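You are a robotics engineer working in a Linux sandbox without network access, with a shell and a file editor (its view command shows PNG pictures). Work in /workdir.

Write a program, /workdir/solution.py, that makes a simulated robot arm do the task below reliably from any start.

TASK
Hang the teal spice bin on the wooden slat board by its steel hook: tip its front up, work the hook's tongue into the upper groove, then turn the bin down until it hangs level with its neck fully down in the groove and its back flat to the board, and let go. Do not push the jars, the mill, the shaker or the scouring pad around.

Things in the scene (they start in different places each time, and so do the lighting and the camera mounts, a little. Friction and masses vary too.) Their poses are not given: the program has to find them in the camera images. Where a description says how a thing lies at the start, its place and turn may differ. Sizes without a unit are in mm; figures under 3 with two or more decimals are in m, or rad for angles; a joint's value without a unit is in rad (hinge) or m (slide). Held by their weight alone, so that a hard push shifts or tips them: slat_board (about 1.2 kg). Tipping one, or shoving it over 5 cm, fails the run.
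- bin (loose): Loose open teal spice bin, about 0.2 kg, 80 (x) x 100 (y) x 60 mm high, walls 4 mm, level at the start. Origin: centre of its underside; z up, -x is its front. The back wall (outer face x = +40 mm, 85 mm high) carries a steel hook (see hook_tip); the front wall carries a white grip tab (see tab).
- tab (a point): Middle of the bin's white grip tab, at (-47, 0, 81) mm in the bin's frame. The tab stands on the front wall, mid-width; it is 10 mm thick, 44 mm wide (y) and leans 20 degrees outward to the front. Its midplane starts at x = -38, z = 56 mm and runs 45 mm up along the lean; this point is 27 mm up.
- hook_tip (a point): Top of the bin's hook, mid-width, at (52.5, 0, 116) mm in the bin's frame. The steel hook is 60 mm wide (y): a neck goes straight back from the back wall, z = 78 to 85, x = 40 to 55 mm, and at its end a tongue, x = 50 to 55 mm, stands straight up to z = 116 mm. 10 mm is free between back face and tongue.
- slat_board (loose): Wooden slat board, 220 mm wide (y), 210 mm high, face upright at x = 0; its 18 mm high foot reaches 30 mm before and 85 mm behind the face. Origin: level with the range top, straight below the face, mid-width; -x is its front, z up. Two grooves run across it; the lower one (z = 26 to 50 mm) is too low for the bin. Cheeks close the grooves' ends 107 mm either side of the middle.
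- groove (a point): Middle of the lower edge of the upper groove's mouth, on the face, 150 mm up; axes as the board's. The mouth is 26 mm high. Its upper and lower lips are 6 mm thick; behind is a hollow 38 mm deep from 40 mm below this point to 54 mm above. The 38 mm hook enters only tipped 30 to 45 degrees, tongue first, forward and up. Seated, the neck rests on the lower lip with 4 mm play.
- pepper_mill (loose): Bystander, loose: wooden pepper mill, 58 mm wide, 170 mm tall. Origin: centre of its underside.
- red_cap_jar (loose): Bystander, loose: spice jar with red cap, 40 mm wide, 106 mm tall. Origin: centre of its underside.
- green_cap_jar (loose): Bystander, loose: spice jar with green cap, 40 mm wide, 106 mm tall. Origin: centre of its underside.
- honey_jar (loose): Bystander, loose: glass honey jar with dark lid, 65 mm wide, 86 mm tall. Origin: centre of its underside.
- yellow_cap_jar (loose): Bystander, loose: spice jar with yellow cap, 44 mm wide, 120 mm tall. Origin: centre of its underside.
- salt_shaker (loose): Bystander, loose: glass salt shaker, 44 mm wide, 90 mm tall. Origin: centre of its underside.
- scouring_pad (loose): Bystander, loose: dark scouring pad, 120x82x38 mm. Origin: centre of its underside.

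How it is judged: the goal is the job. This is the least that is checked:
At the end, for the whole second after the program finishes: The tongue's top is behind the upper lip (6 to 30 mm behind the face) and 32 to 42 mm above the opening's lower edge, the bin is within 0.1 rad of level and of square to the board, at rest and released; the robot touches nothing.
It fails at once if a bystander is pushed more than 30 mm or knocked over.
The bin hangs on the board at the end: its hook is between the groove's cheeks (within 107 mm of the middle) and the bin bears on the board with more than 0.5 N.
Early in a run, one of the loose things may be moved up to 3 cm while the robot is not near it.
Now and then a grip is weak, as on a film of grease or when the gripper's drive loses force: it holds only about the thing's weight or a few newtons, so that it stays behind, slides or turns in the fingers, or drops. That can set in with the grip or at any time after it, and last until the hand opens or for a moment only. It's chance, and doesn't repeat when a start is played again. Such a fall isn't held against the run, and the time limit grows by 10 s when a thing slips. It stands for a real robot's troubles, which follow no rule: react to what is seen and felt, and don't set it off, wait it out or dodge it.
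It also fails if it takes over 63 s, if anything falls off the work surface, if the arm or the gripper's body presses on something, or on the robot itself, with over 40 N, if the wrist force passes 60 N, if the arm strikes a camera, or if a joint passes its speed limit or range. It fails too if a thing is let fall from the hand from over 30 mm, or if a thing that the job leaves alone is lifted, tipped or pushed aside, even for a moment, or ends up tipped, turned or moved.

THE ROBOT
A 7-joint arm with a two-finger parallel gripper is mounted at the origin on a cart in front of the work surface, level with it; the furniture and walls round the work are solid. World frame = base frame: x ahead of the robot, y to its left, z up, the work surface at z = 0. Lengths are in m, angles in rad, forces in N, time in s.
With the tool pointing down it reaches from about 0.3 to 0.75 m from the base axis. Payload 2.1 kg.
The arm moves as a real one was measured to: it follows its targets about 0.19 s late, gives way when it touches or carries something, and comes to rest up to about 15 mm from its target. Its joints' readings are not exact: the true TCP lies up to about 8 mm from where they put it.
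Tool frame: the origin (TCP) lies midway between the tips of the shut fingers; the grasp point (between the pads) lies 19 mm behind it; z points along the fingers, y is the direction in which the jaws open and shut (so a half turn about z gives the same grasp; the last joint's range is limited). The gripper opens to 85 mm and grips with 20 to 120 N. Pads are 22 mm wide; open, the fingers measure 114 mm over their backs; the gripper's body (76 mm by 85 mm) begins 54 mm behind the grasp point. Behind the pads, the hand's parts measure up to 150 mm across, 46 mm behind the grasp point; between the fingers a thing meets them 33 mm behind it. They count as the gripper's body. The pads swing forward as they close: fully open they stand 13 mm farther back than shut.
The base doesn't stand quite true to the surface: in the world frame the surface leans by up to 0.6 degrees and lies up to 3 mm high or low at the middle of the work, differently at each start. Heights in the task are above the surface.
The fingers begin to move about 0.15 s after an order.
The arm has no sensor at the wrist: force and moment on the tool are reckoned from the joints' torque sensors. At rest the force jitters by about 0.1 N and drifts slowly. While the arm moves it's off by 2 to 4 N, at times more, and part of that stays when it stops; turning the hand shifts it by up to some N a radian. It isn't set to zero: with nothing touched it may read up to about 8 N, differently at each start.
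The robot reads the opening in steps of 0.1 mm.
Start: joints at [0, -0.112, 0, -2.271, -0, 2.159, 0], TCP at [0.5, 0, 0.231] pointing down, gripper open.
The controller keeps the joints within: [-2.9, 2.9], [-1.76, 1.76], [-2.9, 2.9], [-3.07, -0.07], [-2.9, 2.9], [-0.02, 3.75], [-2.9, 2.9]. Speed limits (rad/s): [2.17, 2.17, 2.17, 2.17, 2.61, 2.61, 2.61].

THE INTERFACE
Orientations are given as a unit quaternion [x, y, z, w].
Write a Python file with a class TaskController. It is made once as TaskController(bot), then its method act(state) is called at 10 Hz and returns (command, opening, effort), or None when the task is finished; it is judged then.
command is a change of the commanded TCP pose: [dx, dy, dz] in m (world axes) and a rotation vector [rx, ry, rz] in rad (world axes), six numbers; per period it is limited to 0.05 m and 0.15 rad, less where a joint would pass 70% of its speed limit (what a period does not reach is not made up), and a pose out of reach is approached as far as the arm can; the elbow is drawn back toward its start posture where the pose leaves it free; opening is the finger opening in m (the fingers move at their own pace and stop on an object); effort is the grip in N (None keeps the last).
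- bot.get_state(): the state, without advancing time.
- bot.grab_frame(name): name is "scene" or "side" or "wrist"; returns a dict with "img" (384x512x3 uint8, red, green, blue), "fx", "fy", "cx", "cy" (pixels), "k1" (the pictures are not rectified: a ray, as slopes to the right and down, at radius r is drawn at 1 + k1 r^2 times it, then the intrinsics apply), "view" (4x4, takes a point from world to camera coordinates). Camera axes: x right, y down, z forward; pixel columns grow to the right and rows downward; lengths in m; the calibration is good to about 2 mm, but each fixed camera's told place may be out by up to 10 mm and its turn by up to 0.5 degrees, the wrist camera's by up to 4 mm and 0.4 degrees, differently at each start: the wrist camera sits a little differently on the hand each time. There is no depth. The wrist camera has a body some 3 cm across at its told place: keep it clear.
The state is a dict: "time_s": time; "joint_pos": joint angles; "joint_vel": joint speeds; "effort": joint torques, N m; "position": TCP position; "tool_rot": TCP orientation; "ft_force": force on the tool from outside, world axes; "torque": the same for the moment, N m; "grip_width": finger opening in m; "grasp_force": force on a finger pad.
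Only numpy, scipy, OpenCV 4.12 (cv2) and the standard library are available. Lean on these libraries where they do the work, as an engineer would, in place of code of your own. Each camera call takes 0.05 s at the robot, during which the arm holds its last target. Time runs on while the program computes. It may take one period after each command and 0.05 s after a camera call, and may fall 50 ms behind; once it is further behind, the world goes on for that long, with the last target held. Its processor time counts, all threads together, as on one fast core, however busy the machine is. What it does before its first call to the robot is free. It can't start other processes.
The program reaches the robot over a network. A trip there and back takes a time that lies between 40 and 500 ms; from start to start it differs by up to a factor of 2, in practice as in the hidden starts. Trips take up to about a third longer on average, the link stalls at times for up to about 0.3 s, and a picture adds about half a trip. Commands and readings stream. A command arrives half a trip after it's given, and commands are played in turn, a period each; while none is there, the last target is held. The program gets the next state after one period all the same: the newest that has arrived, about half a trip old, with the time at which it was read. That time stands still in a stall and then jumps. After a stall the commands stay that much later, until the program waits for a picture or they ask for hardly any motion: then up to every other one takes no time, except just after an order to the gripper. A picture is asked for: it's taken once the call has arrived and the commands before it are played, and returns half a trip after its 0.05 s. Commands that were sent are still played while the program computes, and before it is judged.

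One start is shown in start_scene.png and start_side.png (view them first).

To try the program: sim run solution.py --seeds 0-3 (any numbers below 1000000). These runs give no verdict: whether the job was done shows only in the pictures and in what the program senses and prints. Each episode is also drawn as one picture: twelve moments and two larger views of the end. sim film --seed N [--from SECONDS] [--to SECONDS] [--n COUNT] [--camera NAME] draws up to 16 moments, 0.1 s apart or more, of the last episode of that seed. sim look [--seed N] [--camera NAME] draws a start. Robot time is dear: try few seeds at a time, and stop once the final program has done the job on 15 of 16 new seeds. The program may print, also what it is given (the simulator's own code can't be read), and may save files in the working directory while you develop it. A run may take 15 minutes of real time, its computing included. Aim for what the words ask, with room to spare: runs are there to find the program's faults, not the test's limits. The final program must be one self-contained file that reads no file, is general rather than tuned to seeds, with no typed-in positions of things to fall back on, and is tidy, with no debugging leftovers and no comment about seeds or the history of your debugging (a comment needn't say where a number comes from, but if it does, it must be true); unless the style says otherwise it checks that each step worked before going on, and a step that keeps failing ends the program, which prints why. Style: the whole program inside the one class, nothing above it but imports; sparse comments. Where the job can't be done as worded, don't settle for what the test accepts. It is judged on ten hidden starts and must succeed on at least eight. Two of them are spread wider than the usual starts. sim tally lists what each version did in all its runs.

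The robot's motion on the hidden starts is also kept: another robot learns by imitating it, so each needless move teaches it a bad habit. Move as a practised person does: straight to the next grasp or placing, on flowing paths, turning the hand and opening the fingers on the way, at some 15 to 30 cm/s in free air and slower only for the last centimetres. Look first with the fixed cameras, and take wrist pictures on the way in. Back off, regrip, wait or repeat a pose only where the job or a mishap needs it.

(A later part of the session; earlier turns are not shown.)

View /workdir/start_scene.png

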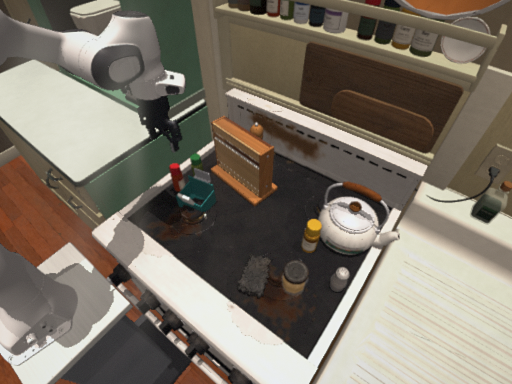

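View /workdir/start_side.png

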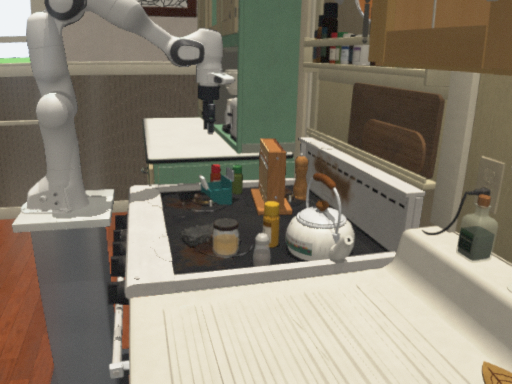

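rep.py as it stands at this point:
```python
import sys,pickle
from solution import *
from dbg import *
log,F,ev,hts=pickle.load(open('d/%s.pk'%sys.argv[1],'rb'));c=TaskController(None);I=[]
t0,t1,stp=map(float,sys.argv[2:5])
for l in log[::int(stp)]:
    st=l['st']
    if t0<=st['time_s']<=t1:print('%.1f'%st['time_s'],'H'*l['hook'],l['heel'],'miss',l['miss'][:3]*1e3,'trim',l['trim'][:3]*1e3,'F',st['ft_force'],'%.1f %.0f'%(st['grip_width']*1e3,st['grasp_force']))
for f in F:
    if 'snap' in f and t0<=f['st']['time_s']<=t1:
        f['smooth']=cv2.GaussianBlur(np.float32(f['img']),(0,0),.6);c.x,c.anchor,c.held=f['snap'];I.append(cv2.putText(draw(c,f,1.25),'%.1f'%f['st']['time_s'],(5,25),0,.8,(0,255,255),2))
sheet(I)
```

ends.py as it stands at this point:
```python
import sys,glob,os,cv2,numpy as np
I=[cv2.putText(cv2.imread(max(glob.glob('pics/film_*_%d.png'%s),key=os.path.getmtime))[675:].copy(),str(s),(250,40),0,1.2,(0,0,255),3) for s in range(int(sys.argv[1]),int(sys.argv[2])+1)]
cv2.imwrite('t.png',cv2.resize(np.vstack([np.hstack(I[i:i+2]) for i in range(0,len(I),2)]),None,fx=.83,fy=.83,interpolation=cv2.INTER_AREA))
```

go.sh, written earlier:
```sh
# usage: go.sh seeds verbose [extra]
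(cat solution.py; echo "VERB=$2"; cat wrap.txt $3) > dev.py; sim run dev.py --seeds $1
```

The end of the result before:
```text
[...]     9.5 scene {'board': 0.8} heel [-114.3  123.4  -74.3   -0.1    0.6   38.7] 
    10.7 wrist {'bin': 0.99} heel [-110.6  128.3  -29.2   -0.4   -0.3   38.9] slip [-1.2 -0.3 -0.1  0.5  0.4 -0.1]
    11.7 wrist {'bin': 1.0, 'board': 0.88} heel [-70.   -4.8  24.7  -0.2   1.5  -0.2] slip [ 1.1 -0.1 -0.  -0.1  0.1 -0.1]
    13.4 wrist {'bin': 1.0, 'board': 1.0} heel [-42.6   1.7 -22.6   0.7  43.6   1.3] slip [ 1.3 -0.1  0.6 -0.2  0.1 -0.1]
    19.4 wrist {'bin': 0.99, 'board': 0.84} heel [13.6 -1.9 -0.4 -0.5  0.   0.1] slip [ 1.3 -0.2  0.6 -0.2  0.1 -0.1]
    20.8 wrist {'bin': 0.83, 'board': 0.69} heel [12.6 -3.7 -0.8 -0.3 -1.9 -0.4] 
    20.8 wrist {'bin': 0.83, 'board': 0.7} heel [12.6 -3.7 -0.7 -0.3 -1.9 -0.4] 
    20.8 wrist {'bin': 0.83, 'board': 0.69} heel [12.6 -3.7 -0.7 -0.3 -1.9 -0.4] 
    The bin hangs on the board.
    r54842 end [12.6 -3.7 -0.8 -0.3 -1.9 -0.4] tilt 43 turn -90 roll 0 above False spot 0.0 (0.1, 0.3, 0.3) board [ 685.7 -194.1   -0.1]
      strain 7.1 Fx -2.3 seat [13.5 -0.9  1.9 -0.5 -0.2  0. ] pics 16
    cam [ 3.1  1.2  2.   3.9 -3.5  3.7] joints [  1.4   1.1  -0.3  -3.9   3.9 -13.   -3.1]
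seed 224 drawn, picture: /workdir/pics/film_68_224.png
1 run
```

```bash
cd /workdir && export OMP_NUM_THREADS=1; python3 rep.py r54842 3.9 6.2 1;python3 rep.py r54842 9.5 10.8 1; python3 rep.py r54842 4.5 11 1000
```

View /workdir/t.png

```text
4.1  [-141.1  101.9  -75.3   -0.5    0.2   38. ] miss [1.1 4.2 1.4] trim [-1.  -1.  -1.1] F [0.2 2.6 1. ] 47.8 0
4.2  [-141.1  101.9  -75.3   -0.5    0.2   38. ] miss [1.  3.7 1.5] trim [-1.  -1.  -1.1] F [0.2 2.  0.6] 32.2 0
4.3  [-141.1  101.9  -75.3   -0.5    0.2   38. ] miss [0.7 2.9 1.5] trim [-1.  -1.  -1.1] F [0.5 1.6 0.6] 16.7 0
4.4  [-142.3  100.8  -76.1   -0.5    0.3   37.9] miss [0.4 1.9 1.4] trim [-0.9 -0.7 -0.9] F [-1.1  1.6  2.4] 9.0 78
4.5  [-142.3  101.2  -76.1   -0.4    0.3   37.9] miss [0.3 1.6 1.4] trim [-0.9 -0.5 -0.8] F [-0.2  0.9  1.6] 9.0 78
4.6  [-142.2  101.1  -76.    -0.4    0.3   37.9] miss [0.3 1.6 1.4] trim [-0.9 -0.4 -0.6] F [-0.3  0.8  1.4] 9.0 78
4.7  [-130.2  110.8  -65.6   -1.9    0.3   36.9] miss [0.3 1.6 1.4] trim [-0.9 -0.4 -0.6] F [-0.8  1.6 -2.3] 9.9 16
5.3  [-132.5  110.8  -63.3   -1.8    0.2   36.9] miss [ -4.   -1.9 -18.9] trim [-0.9 -0.4 -0.6] F [ 0.8  1.  -0.5] 0.0 0
5.5  [-132.5  110.8  -63.3   -1.8    0.2   36.9] miss [ -4.5  -4.8 -17.5] trim [-0.9 -0.4 -0.6] F [0.8 1.2 0.1] 0.0 0
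5.5  [-132.5  110.8  -63.3   -1.8    0.2   36.9] miss [ -2.1  -3.9 -15.3] trim [-0.9 -0.4 -0.6] F [1.7 2.5 1. ] 0.0 0
5.7  [-132.5  110.8  -63.3   -1.8    0.2   36.9] miss [  1.6  -0.1 -10.1] trim [-0.9 -0.4 -0.6] F [0.6 1.3 1.7] 4.7 0
5.8  [-132.5  110.8  -63.3   -1.8    0.2   36.9] miss [ 4.  -1.  -4.8] trim [-0.9 -0.4 -0.6] F [0.8 1.3 1. ] 19.6 0
5.8  [-132.5  110.8  -63.3   -1.8    0.2   36.9] miss [ 5.4 -1.3 -2. ] trim [-0.3 -0.6 -0.9] F [0.7 1.3 1.1] 34.5 0
6.0  [-132.5  110.8  -63.3   -1.8    0.2   36.9] miss [ 5.4 -1.6 -0. ] trim [ 0.  -0.7 -0.9] F [0.9 1.4 1.7] 40.0 0
6.0  [-132.5  110.8  -63.3   -1.8    0.2   36.9] miss [ 4.7 -1.8  1.2] trim [ 0.3 -0.8 -0.8] F [0.7 1.6 1.9] 40.0 0
6.2  [-132.5  110.8  -63.3   -1.8    0.2   36.9] miss [ 3.5 -0.8  0.9] trim [ 0.4 -0.9 -0.8] F [0.7 2.2 0.1] 40.0 0
9.7  [-114.3  123.4  -74.3   -0.1    0.6   38.7] miss [1.3 2.5 1.3] trim [-1.2 -0.2 -1.2] F [1.  4.2 0.3] 46.6 0
9.8  [-114.3  123.4  -74.3   -0.1    0.6   38.7] miss [1.3 2.3 1.3] trim [-1.2 -0.2 -1.2] F [1.1 4.  0.2] 30.9 0
9.9  [-114.3  123.4  -74.3   -0.1    0.6   38.7] miss [1.1 1.8 1.3] trim [-1.2 -0.2 -1.2] F [ 1.   3.6 -0.1] 15.4 0
10.0  [-115.1  122.4  -74.8   -0.     0.6   38.6] miss [0.7 1.  1. ] trim [-1.1 -0.1 -1.1] F [ 1.   3.2 -1.4] 9.0 79
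10.1  [-115.1  122.8  -74.9   -0.     0.6   38.6] miss [0.7 0.6 1. ] trim [-1.  0. -1.] F [ 1.1  2.9 -1.2] 9.0 79
10.2  [-115.1  122.8  -74.8    0.     0.6   38.6] miss [0.7 0.6 1. ] trim [-1.   0.1 -0.9] F [ 1.2  3.  -1.8] 9.0 79
10.3  [-114.9  122.6  -74.3   -0.1    0.7   38.7] miss [0.4 1.  3. ] trim [-0.9  0.1 -0.7] F [ 0.6  2.8 -4. ] 9.0 78
10.4  [-113.6  123.1  -69.5   -0.3    0.8   38.8] miss [-1.1  0.8  4.9] trim [-1.   0.2 -0.4] F [ 0.3  2.4 -4.9] 9.0 78
10.5  [-110.6  128.3  -29.2   -0.4   -0.3   38.9] miss [-1.1  0.8  4.9] trim [-1.   0.2 -0.4] F [ 0.4  1.6 -4.8] 9.0 78
```

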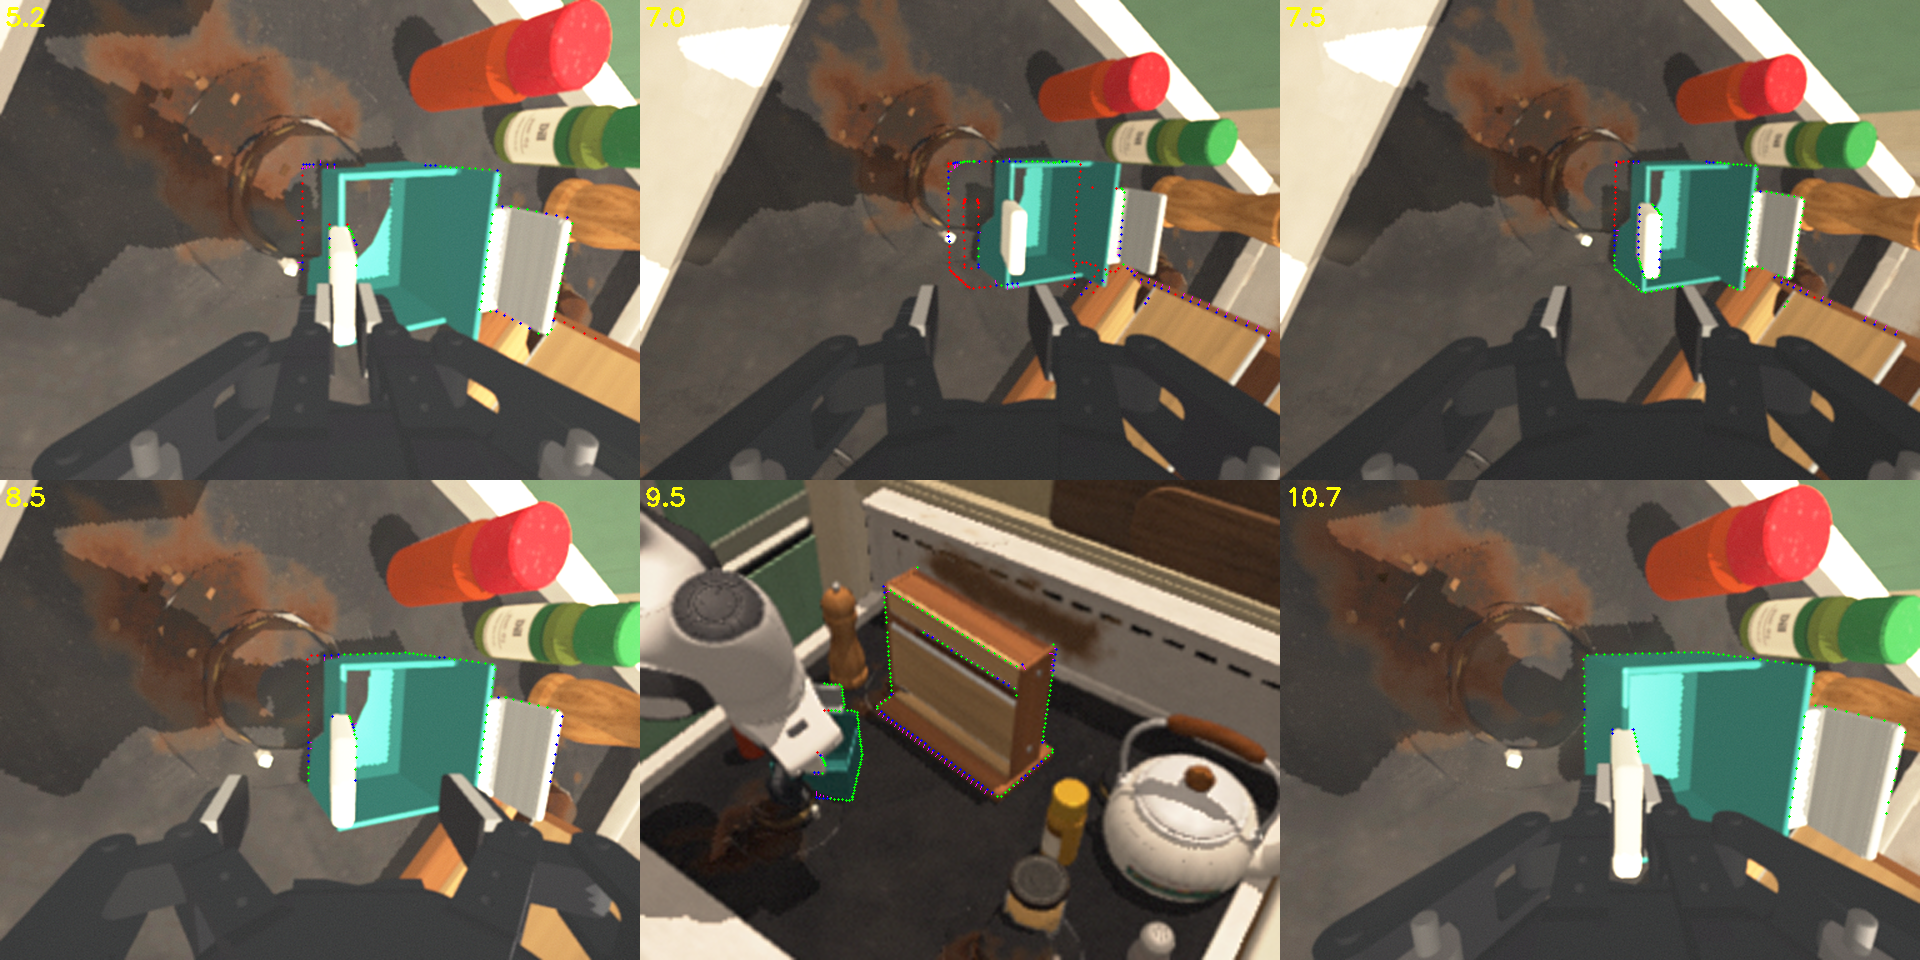

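```bash
cd /workdir && sed -n '30,45p' solution.py; sed -n '/def pick/,/def convey/p' solution.py; md5sum solution.py; sim run solution.py --seeds 228-231 | grep -v drawn; sim tally | tail -1; python3 ends.py 228 231
```

View /workdir/t.png

```text
    TIP = np.array([0.0525, 0, 0.116])
    GROOVE = np.array([0, 0, 0.15])

    SLIPPED = "the bin slipped in the fingers"
    LOST = "the bin left the fingers"
    CAUGHT = "the hook caught on the board"
    SLACK_SEEN, SLACK_UNSEEN, SLACK_JOLTED = 0.005, 0.008, 0.012  # How far the tab may be off its place in the hand.
    HOOK_SPEEDS = [0.03, 0.024, 0.024, 0.018, 0.018, 0.028, 0.04, 0.042, 0.036, 0.018]
    PERIOD, WIDE, OPEN, GRIP, WEIGHT = 0.1, 0.08, 0.04, 80, 2.0
    # The arm's servo: springs and dampers at the joints and at the flange, dry friction and its bias.
    JOINT_SPRING = np.array([48, 29, 58, 28, 29, 21, 9])
    JOINT_DAMPER = np.array([6.5, 6.5, 7.5, 6.2, 2.7, 1.6, 1])
    FLANGE_SPRING = np.repeat([390, 18], 3)
    FLANGE_DAMPER = np.repeat([34, 2.5], 3)
    FRICTION = np.array([0.83, 0.97, 0.93, 0.72, 0.78, 0.7, 0.35])
    BIAS = np.array([0.35, 0.97, 0.2, -0.61, -0.34, -0.26, 0.14])
    def pick(self):
        self.choose_grasp()
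        if trouble := (yield from self.approach()):
            return trouble
        self.opening = 0
        yield self.step(self.goal)

        # While the fingers close, see whether anything has been moved and plan the way.
        self.map_bystanders(self.sight_board())
        self.rest = self.where("bin")
        self.choose_tilt()
        self.route = self.choose_route(self.rest)
        self.choose_tilt()
        if not (yield from self.wait(self.gripping, 12)):
            return "the fingers have no hold on the tab"
        self.take_hold()

    def take_hold(self):
        """The pads fix the tab's plane; where the tab lies in that plane is known less well."""
        grasp = self.grasp_pose()
        d = self.minus(np.linalg.inv(self.hand()) @ self.rest @ grasp, np.eye(4)) * (1, 0, 1, 0, 1, 0)
        self.place("bin", self.pose(d[:3], d[3:]) @ np.linalg.inv(grasp), np.zeros(6))
        self.loosen([0.002, 0.0005, 0.002, 0.008, 0.02, 0.005])
        self.held, self.firm_width, self.pad_force = True, self.state["grip_width"], None
        self.gripped, self.slack = self.where("bin"), self.SLACK_UNSEEN

    def loosen(self, sigma):
        """Adds uncertainty, given in the tool's axes, to the held bin's pose."""
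        grasp, b = self.grasp_pose(), self.BLOCK["bin"]
        R = grasp[:3, :3]
        A = np.block([[R, np.cross(grasp[:3, 3], R.T).T], [np.zeros((3, 3)), R]]) * sigma
        self.P[b, b] += A @ A.T

    def check_hold(self, board=False, groove=False, jolted=False):
        """Looks at the held bin. It may sit a little off after a jolt that is over, but must not creep."""
        frame = self.picture("wrist")
        if jolted or self.jolted():
            self.loosen([0.003, 0, 0.006, 0, 0.04, 0])
            self.slack = self.SLACK_JOLTED
        self.pad_force = self.state["grasp_force"]
        both = board and self.sight_both(frame, wide=groove)
        if not (self.firm() and (both or self.sight_bin(frame))):
            return self.SLIPPED
        slip = self.minus(self.where("bin") @ self.tab, self.gripped @ self.tab)
        if max(np.linalg.norm(slip[:3]), 0.07 * np.linalg.norm(slip[3:])) > self.slack:
            return self.SLIPPED
        if self.slack == self.SLACK_UNSEEN:
            self.gripped, self.slack = self.where("bin"), self.SLACK_SEEN
        if groove and not both:
            self.sight_board()
            if not self.sight_both(frame):
                return "the groove cannot be made out"

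    def convey(self, bin_poses, speeds, legs=None):
212f066a19617993eb124d873993c06b  solution.py
seed 228: ran (17.65 s, 0.27 s of it while the program computed)
  peaks (forces smoothed over 0.04 s; joint_speed as a share of its limit): {'wrist_N': 3.44, 'joint_speed': 0.65}
  printed:
    The bin hangs on the board.
seed 229: ran (16.79 s, 0.35 s of it while the program computed)
  peaks (forces smoothed over 0.04 s; joint_speed as a share of its limit): {'wrist_N': 4.69, 'joint_speed': 0.67}
  printed:
    The bin hangs on the board.
seed 230: ran (16.38 s, 0.23 s of it while the program computed)
  peaks (forces smoothed over 0.04 s; joint_speed as a share of its limit): {'wrist_N': 4.71, 'joint_speed': 0.55}
  printed:
    The bin hangs on the board.
seed 231: ran (17.5 s, 0.28 s of it while the program computed)
  peaks (forces smoothed over 0.04 s; joint_speed as a share of its limit): {'wrist_N': 3.53, 'joint_speed': 0.56}
  printed:
    The bin hangs on the board.
4 run
version 26, solution.py as it stands: 4 runs, on seeds 228-231; peak wrist force 5 N, highest fall 0 mm, largest shift of a thing to be left alone 1 mm
```

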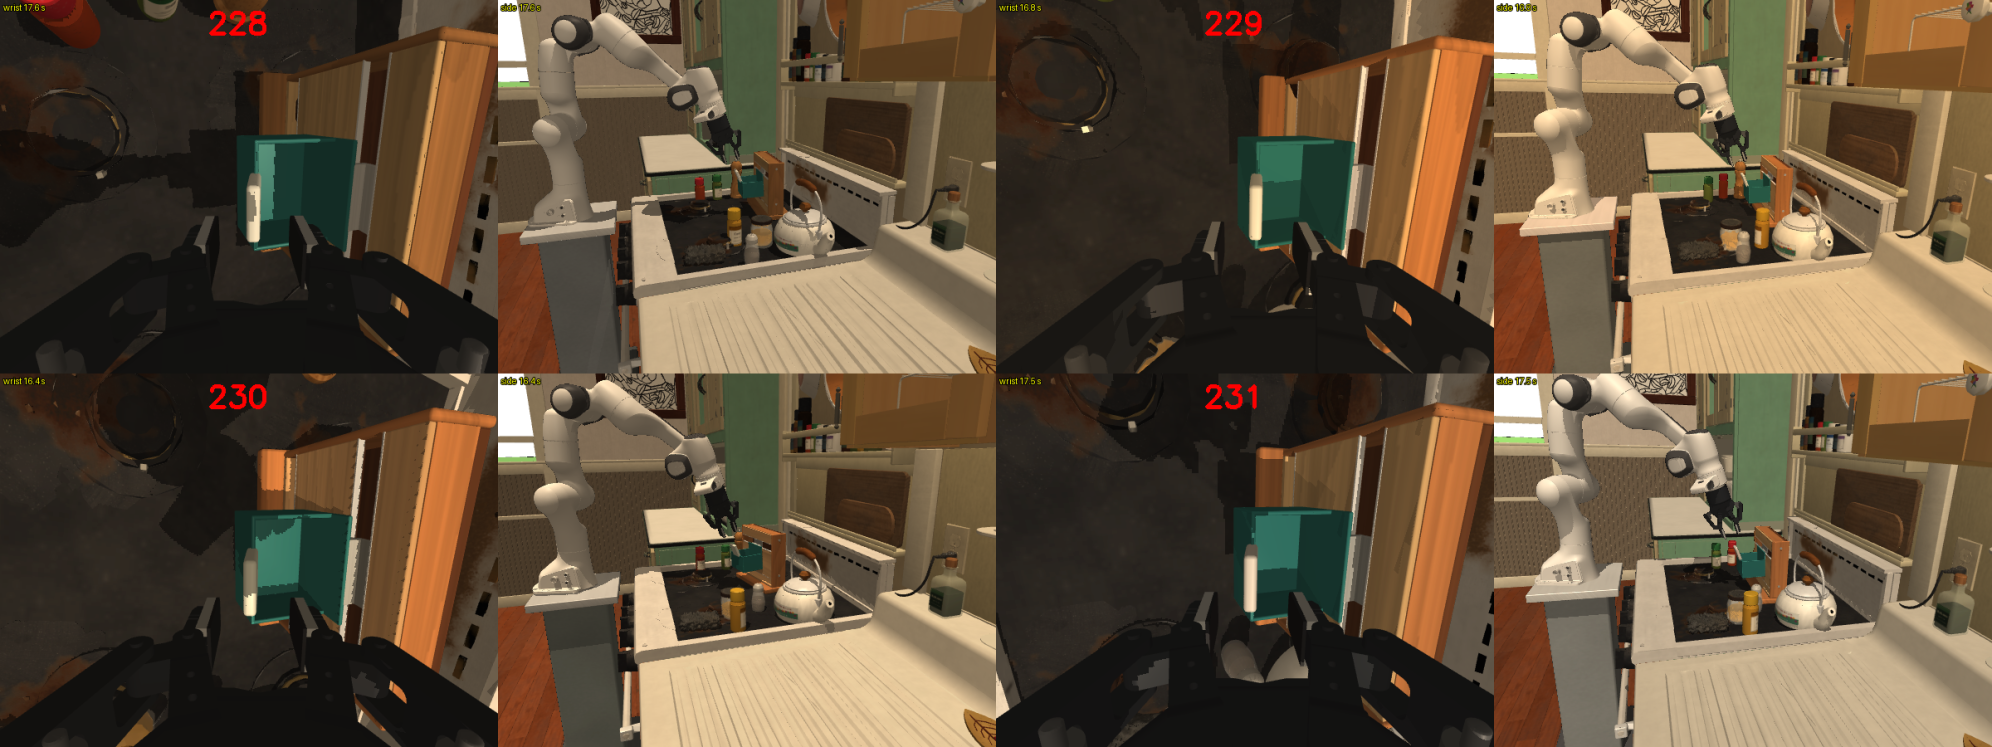

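```bash
cd /workdir && sim run solution.py --seeds 232-235 | grep -v drawn; sim tally | tail -1; python3 ends.py 232 235
```

View /workdir/t.png

```text
seed 232: ran (18.42 s, 0.27 s of it while the program computed)
  peaks (forces smoothed over 0.04 s; joint_speed as a share of its limit): {'wrist_N': 3.47, 'joint_speed': 0.59}
  printed:
    The bin hangs on the board.
seed 233: ran (18.11 s, 0.23 s of it while the program computed)
  peaks (forces smoothed over 0.04 s; joint_speed as a share of its limit): {'wrist_N': 4.07, 'joint_speed': 0.61}
  printed:
    The bin hangs on the board.
seed 234: ran (22.07 s, 0.55 s of it while the program computed)
  peaks (forces smoothed over 0.04 s; joint_speed as a share of its limit): {'wrist_N': 4.84, 'joint_speed': 0.65}
  printed:
    At 5.9 s the bin slipped in the fingers.
    The bin hangs on the board.
seed 235: ran (18.17 s, 0.27 s of it while the program computed)
  peaks (forces smoothed over 0.04 s; joint_speed as a share of its limit): {'wrist_N': 4.56, 'joint_speed': 0.64}
  printed:
    The bin hangs on the board.
4 run
version 26, solution.py as it stands: 8 runs, on seeds 228-235; peak wrist force 5 N, highest fall 0 mm, largest shift of a thing to be left alone 1 mm
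```

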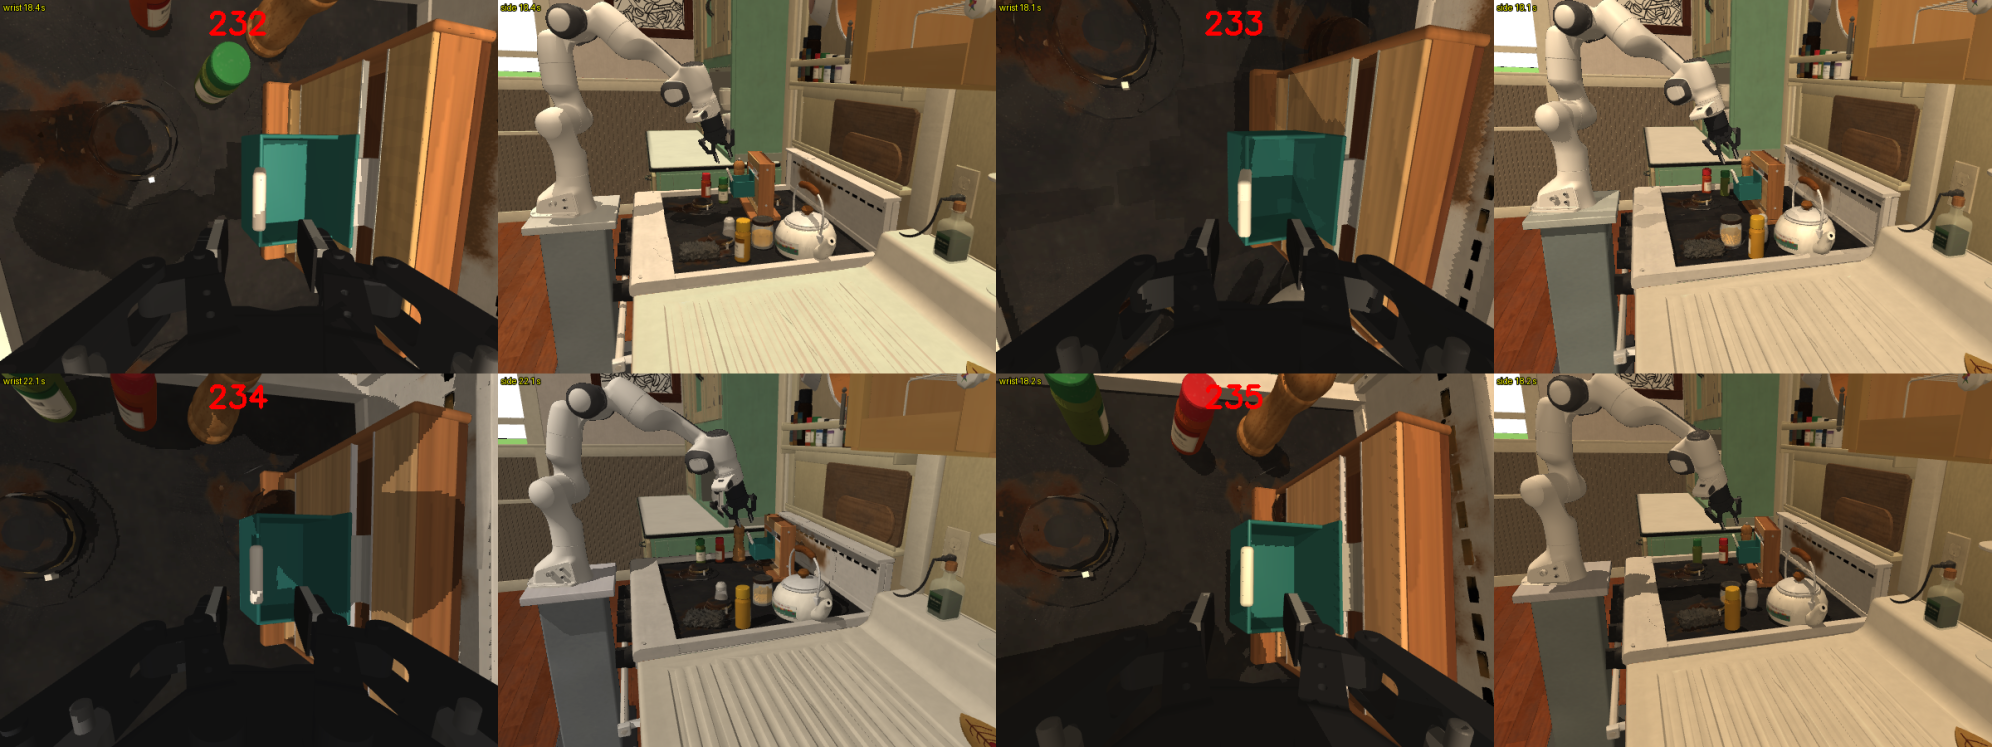

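```bash
cd /workdir && cp $(sim film --seed 234 --from 5.0 --to 6.4 --n 8 --camera wrist| grep -o '/workdir.*png') t2.png; sim run solution.py --seeds 236-239 | grep -v drawn; sim tally | tail -1; python3 ends.py 236 239
```

View /workdir/t2.png

View /workdir/t.png

```text
seed 236: ran (18.52 s, 0.23 s of it while the program computed)
  peaks (forces smoothed over 0.04 s; joint_speed as a share of its limit): {'wrist_N': 4.12, 'joint_speed': 0.64}
  printed:
    The bin hangs on the board.
seed 237: ran (17.34 s, 0.27 s of it while the program computed)
  peaks (forces smoothed over 0.04 s; joint_speed as a share of its limit): {'wrist_N': 4.26, 'joint_speed': 0.63}
  printed:
    The bin hangs on the board.
seed 238: ran (17.72 s, 0.27 s of it while the program computed)
  peaks (forces smoothed over 0.04 s; joint_speed as a share of its limit): {'wrist_N': 3.93, 'joint_speed': 0.6}
  printed:
    The bin hangs on the board.
seed 239: ran (17.04 s, 0.21 s of it while the program computed)
  peaks (forces smoothed over 0.04 s; joint_speed as a share of its limit): {'wrist_N': 4.04, 'joint_speed': 0.53}
  printed:
    At 5.2 s the bin shifted in the fingers but is held firmly.
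    The bin hangs on the board.
4 run
version 26, solution.py as it stands: 12 runs, on seeds 228-239; peak wrist force 5 N, highest fall 0 mm, largest shift of a thing to be left alone 1 mm
```

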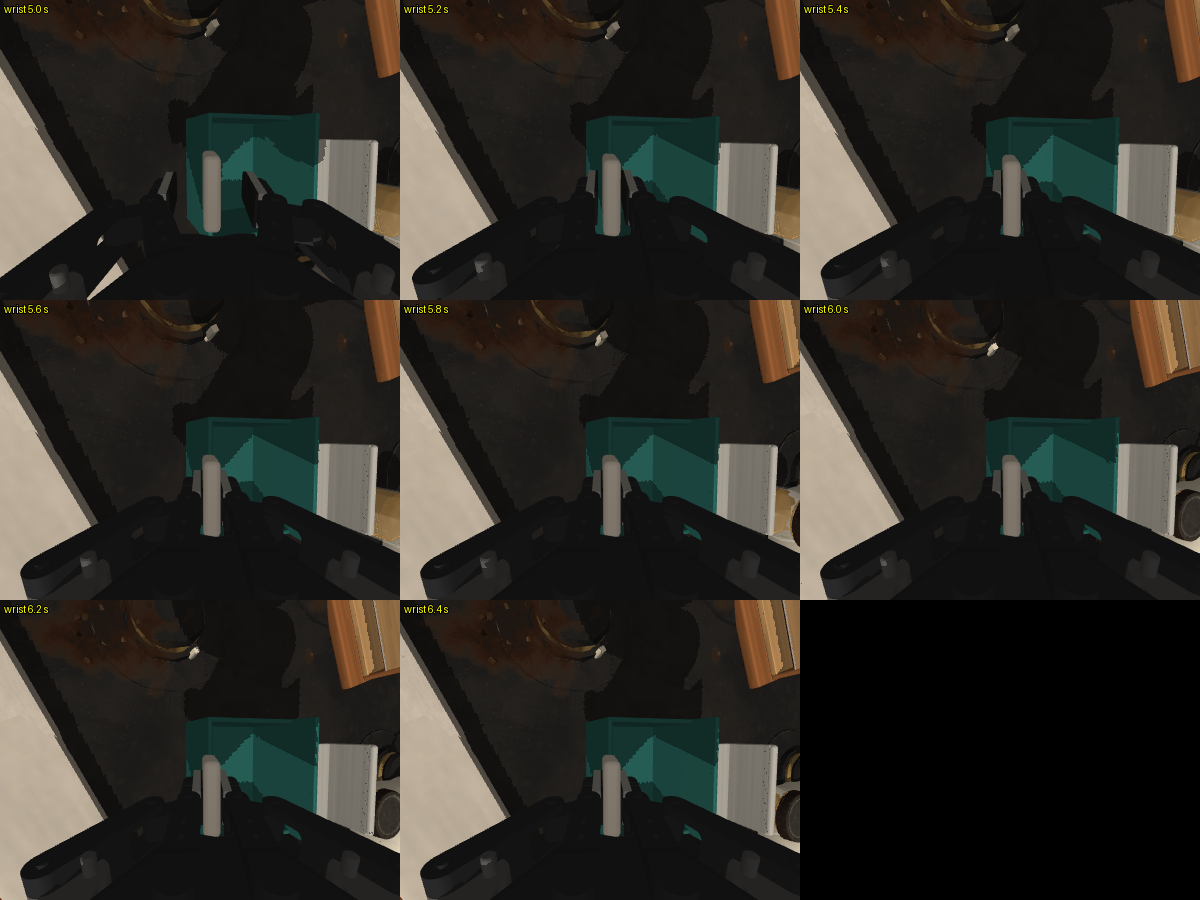

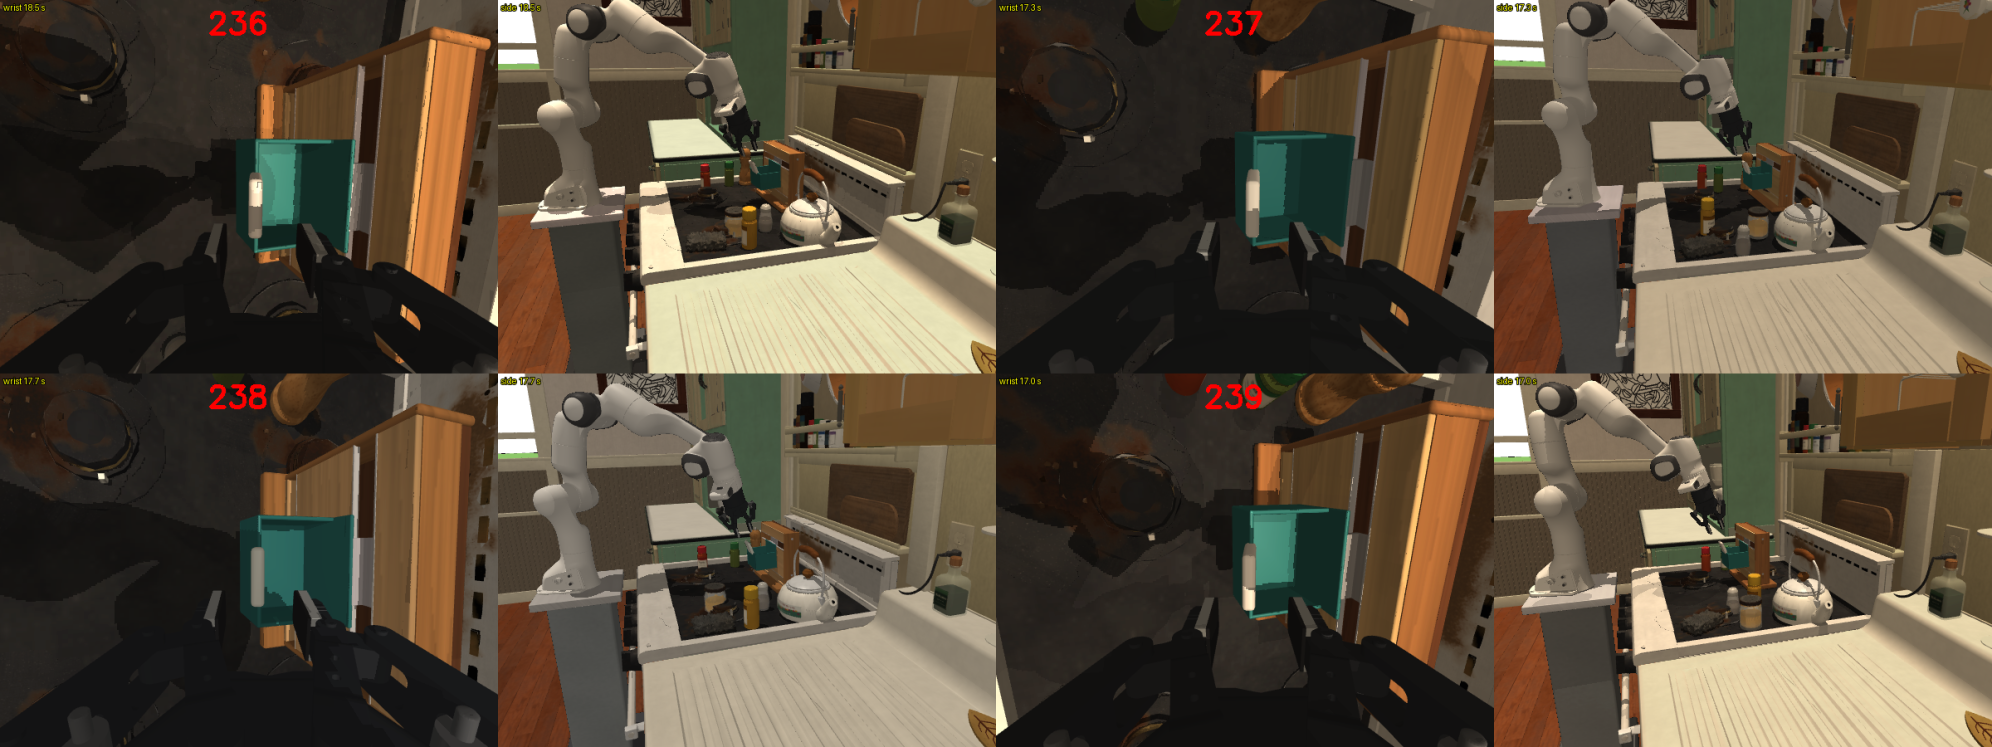

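```bash
cd /workdir && export OMP_NUM_THREADS=1; cat > f.txt <<'E'
    def fault(s, r): return None if s.state['time_s'] > 6.6 else r
E
sh go.sh 234 1 f.txt | tee o.txt; n=$(grep -o 'r[0-9]* end' o.txt | cut -d' ' -f1); python3 rep.py $n 4 7 1; python3 rep.py $n 2 12 1000 > /dev/null
```

View /workdir/t.png

```text
seed 234: ran (8.07 s, 0.24 s of it while the program computed)
  peaks (forces smoothed over 0.04 s; joint_speed as a share of its limit): {'wrist_N': 4.98, 'joint_speed': 0.36}
  printed:
    0.3 scene {'bin': 1.0} heel [0. 0. 0. 0. 0. 0.] 
    0.3 scene {'bin': 1.0} heel [0. 0. 0. 0. 0. 0.] 
    0.3 scene {'board': 0.61} heel [-217.9 -153.9  -73.     0.4   -0.2  -20.2] 
    0.3 scene {'board': 0.63} heel [-216.4 -153.1  -74.8    0.3   -0.3  -20.1] 
    0.3 wrist {'bin': 0.99} heel [-215.2 -152.5  -75.5    0.5   -0.6  -20. ] 
    2.8 wrist {'bin': 1.0} heel [-215.2 -152.4  -75.5    0.4   -0.5  -19.9] 
    3.8 wrist {'bin': 0.95} heel [-215.2 -152.4  -75.5    0.4   -0.6  -19.9] 
    4.8 scene {'board': 0.65} heel [-239.7 -157.6  -77.     0.4   -0.5  -19.5] 
    4.8 scene {'board': 0.67} heel [-240.2 -157.5  -76.8    0.4   -0.5  -19.6] 
    6.0 wrist {'bin': 0.99} heel [-237.1 -158.2  -32.     0.1   -1.1  -19.6] slip [-0.8  0.1 -0.   0.6  0.2 -0.1]
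    r56432 end [-170.7  -91.6   15.6    0.3   -0.6  -11.4] tilt 37 turn -90 roll 12 above False spot 0.0 (0.1, 0.3, 0.3) board [ 747.1 -152.2    3.9]
    cam [ 1.3 -2.5  0.6  0.8  2.5  0.2] joints [ 1.7  0.6  1.3 -1.5  1.9 -9.3 -1.6]
seed 234 drawn, picture: /workdir/pics/film_81_234.png
1 run
4.0  [-215.2 -152.4  -75.5    0.4   -0.6  -19.9] miss [-0.2  4.   0.8] trim [-0.  -0.7 -0. ] F [ 0.7 -0.2  1.1] 80.1 0
4.1  [-215.2 -152.4  -75.5    0.4   -0.6  -19.9] miss [-0.9  4.1 -0.2] trim [-0.1 -0.2 -0. ] F [-0.4 -0.9  1.2] 80.1 0
4.2  [-215.2 -152.4  -75.5    0.4   -0.6  -19.9] miss [-1.9  1.7 -0.8] trim [-0.4 -0.  -0.1] F [-0.5 -0.8  0.7] 80.1 0
4.3  [-215.2 -152.4  -75.5    0.4   -0.6  -19.9] miss [-2.3 -0.8 -1.2] trim [-0.7 -0.1 -0.3] F [-0.4 -0.2  1.3] 80.1 0
4.4  [-215.2 -152.4  -75.5    0.4   -0.6  -19.9] miss [-2.1 -2.4 -1.2] trim [-1.  -0.5 -0.5] F [0.3 0.3 1.4] 80.1 0
4.5  [-215.2 -152.4  -75.5    0.4   -0.6  -19.9] miss [-1.3 -2.6 -0.6] trim [-1.2 -0.9 -0.6] F [0.3 0.1 1.5] 80.1 0
4.6  [-239.7 -157.6  -77.     0.4   -0.5  -19.5] miss [-1.3 -2.6 -0.6] trim [-1.2 -0.9 -0.6] F [0.6 0.8 0.8] 80.1 0
5.0  [-239.7 -157.6  -77.     0.4   -0.5  -19.5] miss [3.7 4.7 1.6] trim [-1.2 -0.9 -0.6] F [ 1.5  0.3 -0.1] 49.1 0
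5.1  [-239.7 -157.6  -77.     0.4   -0.5  -19.5] miss [3.3 4.1 1.6] trim [-1.2 -0.9 -0.6] F [ 1.  -0.6 -0.1] 32.2 0
5.2  [-239.7 -157.6  -77.     0.4   -0.5  -19.5] miss [2.7 2.6 1.9] trim [-1.2 -0.9 -0.6] F [ 0.3 -1.1 -0.5] 16.7 0
5.3  [-240.6 -156.9  -77.6    0.4   -0.4  -19.3] miss [1.7 1.4 1.7] trim [-1.  -0.7 -0.3] F [ 1.2 -1.6 -4.1] 9.0 78
5.4  [-240.5 -156.4  -77.8    0.4   -0.4  -19.3] miss [1.6 0.9 1.9] trim [-0.8 -0.6 -0.1] F [ 0.3 -1.9  0.8] 9.0 78
5.5  [-240.5 -156.5  -77.6    0.5   -0.5  -19.3] miss [1.5 1.  1.7] trim [-0.7 -0.5 -0. ] F [ 0.9 -1.9 -3.1] 9.0 78
5.6  [-240.3 -157.1  -76.7    0.4   -0.3  -19.3] miss [1.3 1.4 3.4] trim [-0.6 -0.4  0.2] F [ 1.  -1.1 -5.2] 9.0 78
5.7  [-239.2 -158.8  -70.8    0.2   -0.2  -19.4] miss [0.2 2.7 4.3] trim [-0.6 -0.2  0.5] F [-0.4  0.2 -6. ] 9.0 78
5.8  [-237.1 -158.2  -32.     0.1   -1.1  -19.6] miss [0.2 2.7 4.3] trim [-0.6 -0.2  0.5] F [-0.4 -0.1 -3.2] 9.0 78
6.1  [-238.4 -157.6  -23.5    0.3   -1.4  -19.7] miss [ 0.7  1.9 -5.4] trim [-0.6 -0.2  0.4] F [ 0.8 -0.9 -1.6] 9.0 78
6.2  [-239.9 -156.2  -19.3    0.4   -1.6  -19.7] miss [ 5.1  2.2 -3.7] trim [-0.5 -0.1  0.3] F [-1.4 -1.  -3.7] 9.0 78
6.3  [-236.1 -149.4  -16.4    0.4   -1.3  -18.8] miss [ 4.5 -0.9 -3.9] trim [-0.4 -0.1  0.2] F [-4.3 -2.1 -2.9] 9.0 78
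6.4  [-220.4 -134.4   -7.9    0.4   -0.9  -16.9] miss [ 2.7 -3.2 -1.1] trim [-0.3 -0.3  0.2] F [-1.5 -1.1 -5. ] 9.0 78
6.5  [-199.5 -116.7    5.1    0.5   -0.9  -14.8] miss [ 2.9 -2.9 -1.6] trim [-0.2 -0.3  0.1] F [ 0.4  0.  -3.6] 9.0 78
6.6  [-181.8 -101.4   14.3    0.5   -0.8  -12.8] miss [ 2.8 -2.7 -4.4] trim [-0.1 -0.4  0. ] F [ 0.8 -0.2 -1.2] 9.0 78
6.7  [-170.7  -91.6   15.6    0.3   -0.6  -11.4] miss [ 2.4 -2.3 -3.2] trim [-0.1 -0.5 -0.1] F [-0.9 -1.5 -2.6] 9.0 78
```

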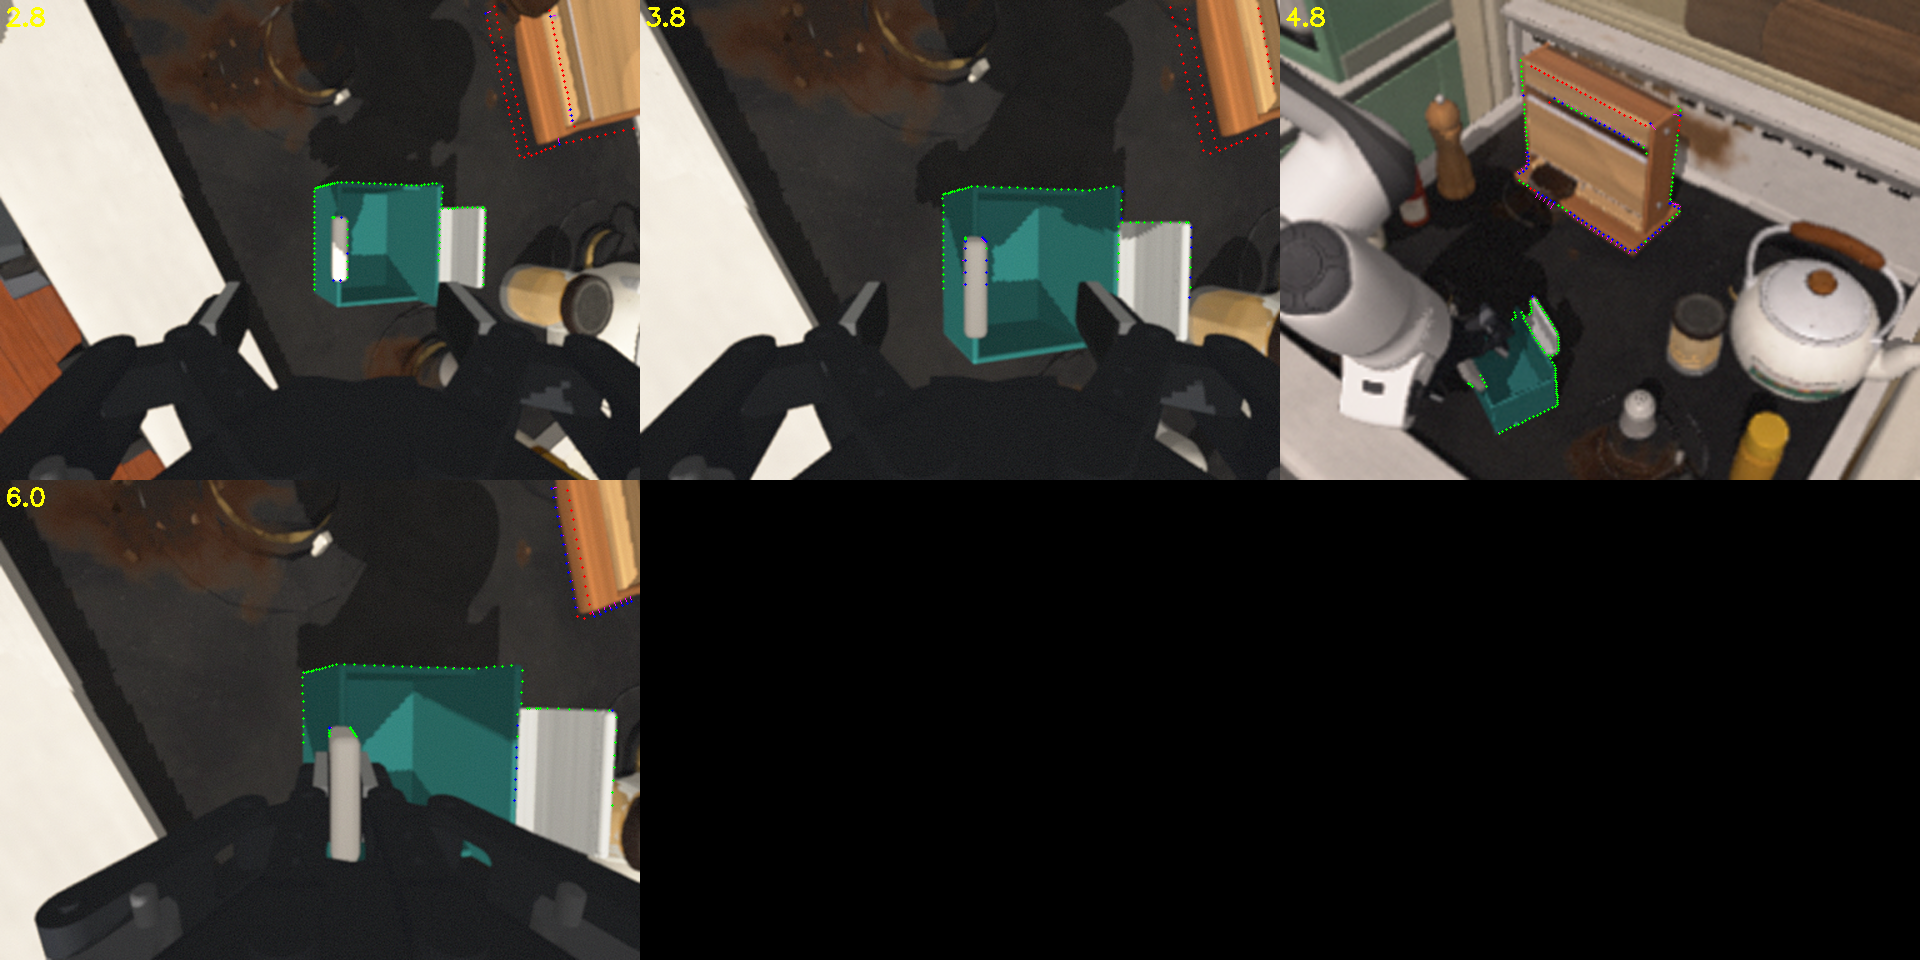

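```bash
cd /workdir && sim run solution.py --seeds 240-243 | grep -v drawn; sim tally | tail -8; md5sum solution.py; python3 ends.py 240 243
```

View /workdir/t.png

```text
seed 240: ran (17.56 s, 0.23 s of it while the program computed)
  peaks (forces smoothed over 0.04 s; joint_speed as a share of its limit): {'wrist_N': 4.63, 'joint_speed': 0.62}
  printed:
    At 11.1 s the hook caught on the board.
    The bin hangs on the board.
seed 241: ran (18.77 s, 0.28 s of it while the program computed)
  peaks (forces smoothed over 0.04 s; joint_speed as a share of its limit): {'wrist_N': 3.65, 'joint_speed': 0.5}
  printed:
    The bin hangs on the board.
seed 242: ran (16.8 s, 0.24 s of it while the program computed)
  peaks (forces smoothed over 0.04 s; joint_speed as a share of its limit): {'wrist_N': 4.5, 'joint_speed': 0.65}
  printed:
    The bin hangs on the board.
seed 243: ran (16.98 s, 0.26 s of it while the program computed)
  peaks (forces smoothed over 0.04 s; joint_speed as a share of its limit): {'wrist_N': 5.08, 'joint_speed': 0.62}
  printed:
    The bin hangs on the board.
4 run
version 20, solution.py: 16 runs, on seeds 200-215; peak wrist force 31 N, highest fall 0 mm, largest shift of a thing to be left alone 1 mm
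version 21, dev.py: 2 runs, on seeds 214-215; peak wrist force 14 N, highest fall 0 mm, largest shift of a thing to be left alone 1 mm
version 22, dev.py: 1 runs, on seeds 215; peak wrist force 5 N, highest fall 0 mm, largest shift of a thing to be left alone 1 mm
version 23, solution.py: 12 runs, on seeds 216-227; peak wrist force 27 N, highest fall 0 mm, largest shift of a thing to be left alone 1 mm
version 24, dev.py: 1 runs, on seeds 224; peak wrist force 7 N, highest fall 0 mm, largest shift of a thing to be left alone 1 mm
version 25, dev.py: 1 runs, on seeds 224; peak wrist force 4 N, highest fall 0 mm, largest shift of a thing to be left alone 1 mm
version 26, solution.py as it stands: 16 runs, on seeds 228-243; peak wrist force 5 N, highest fall 0 mm, largest shift of a thing to be left alone 1 mm
version 27, dev.py: 1 runs, on seeds 234; peak wrist force 5 N, highest fall 0 mm, largest shift of a thing to be left alone 1 mm
212f066a19617993eb124d873993c06b  solution.py
```

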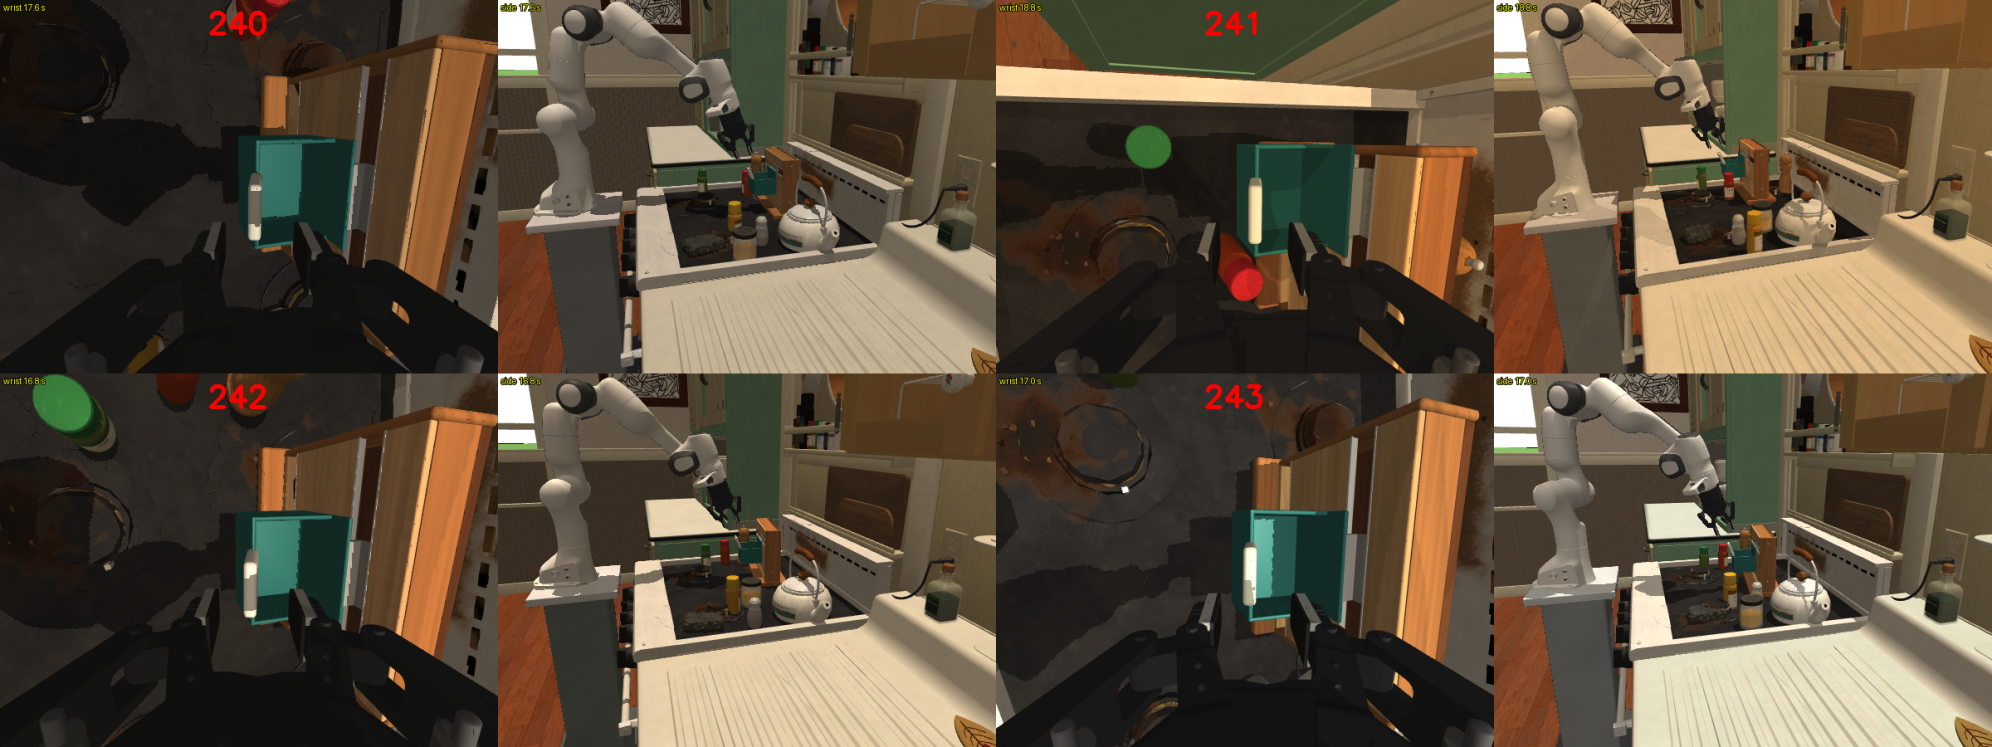

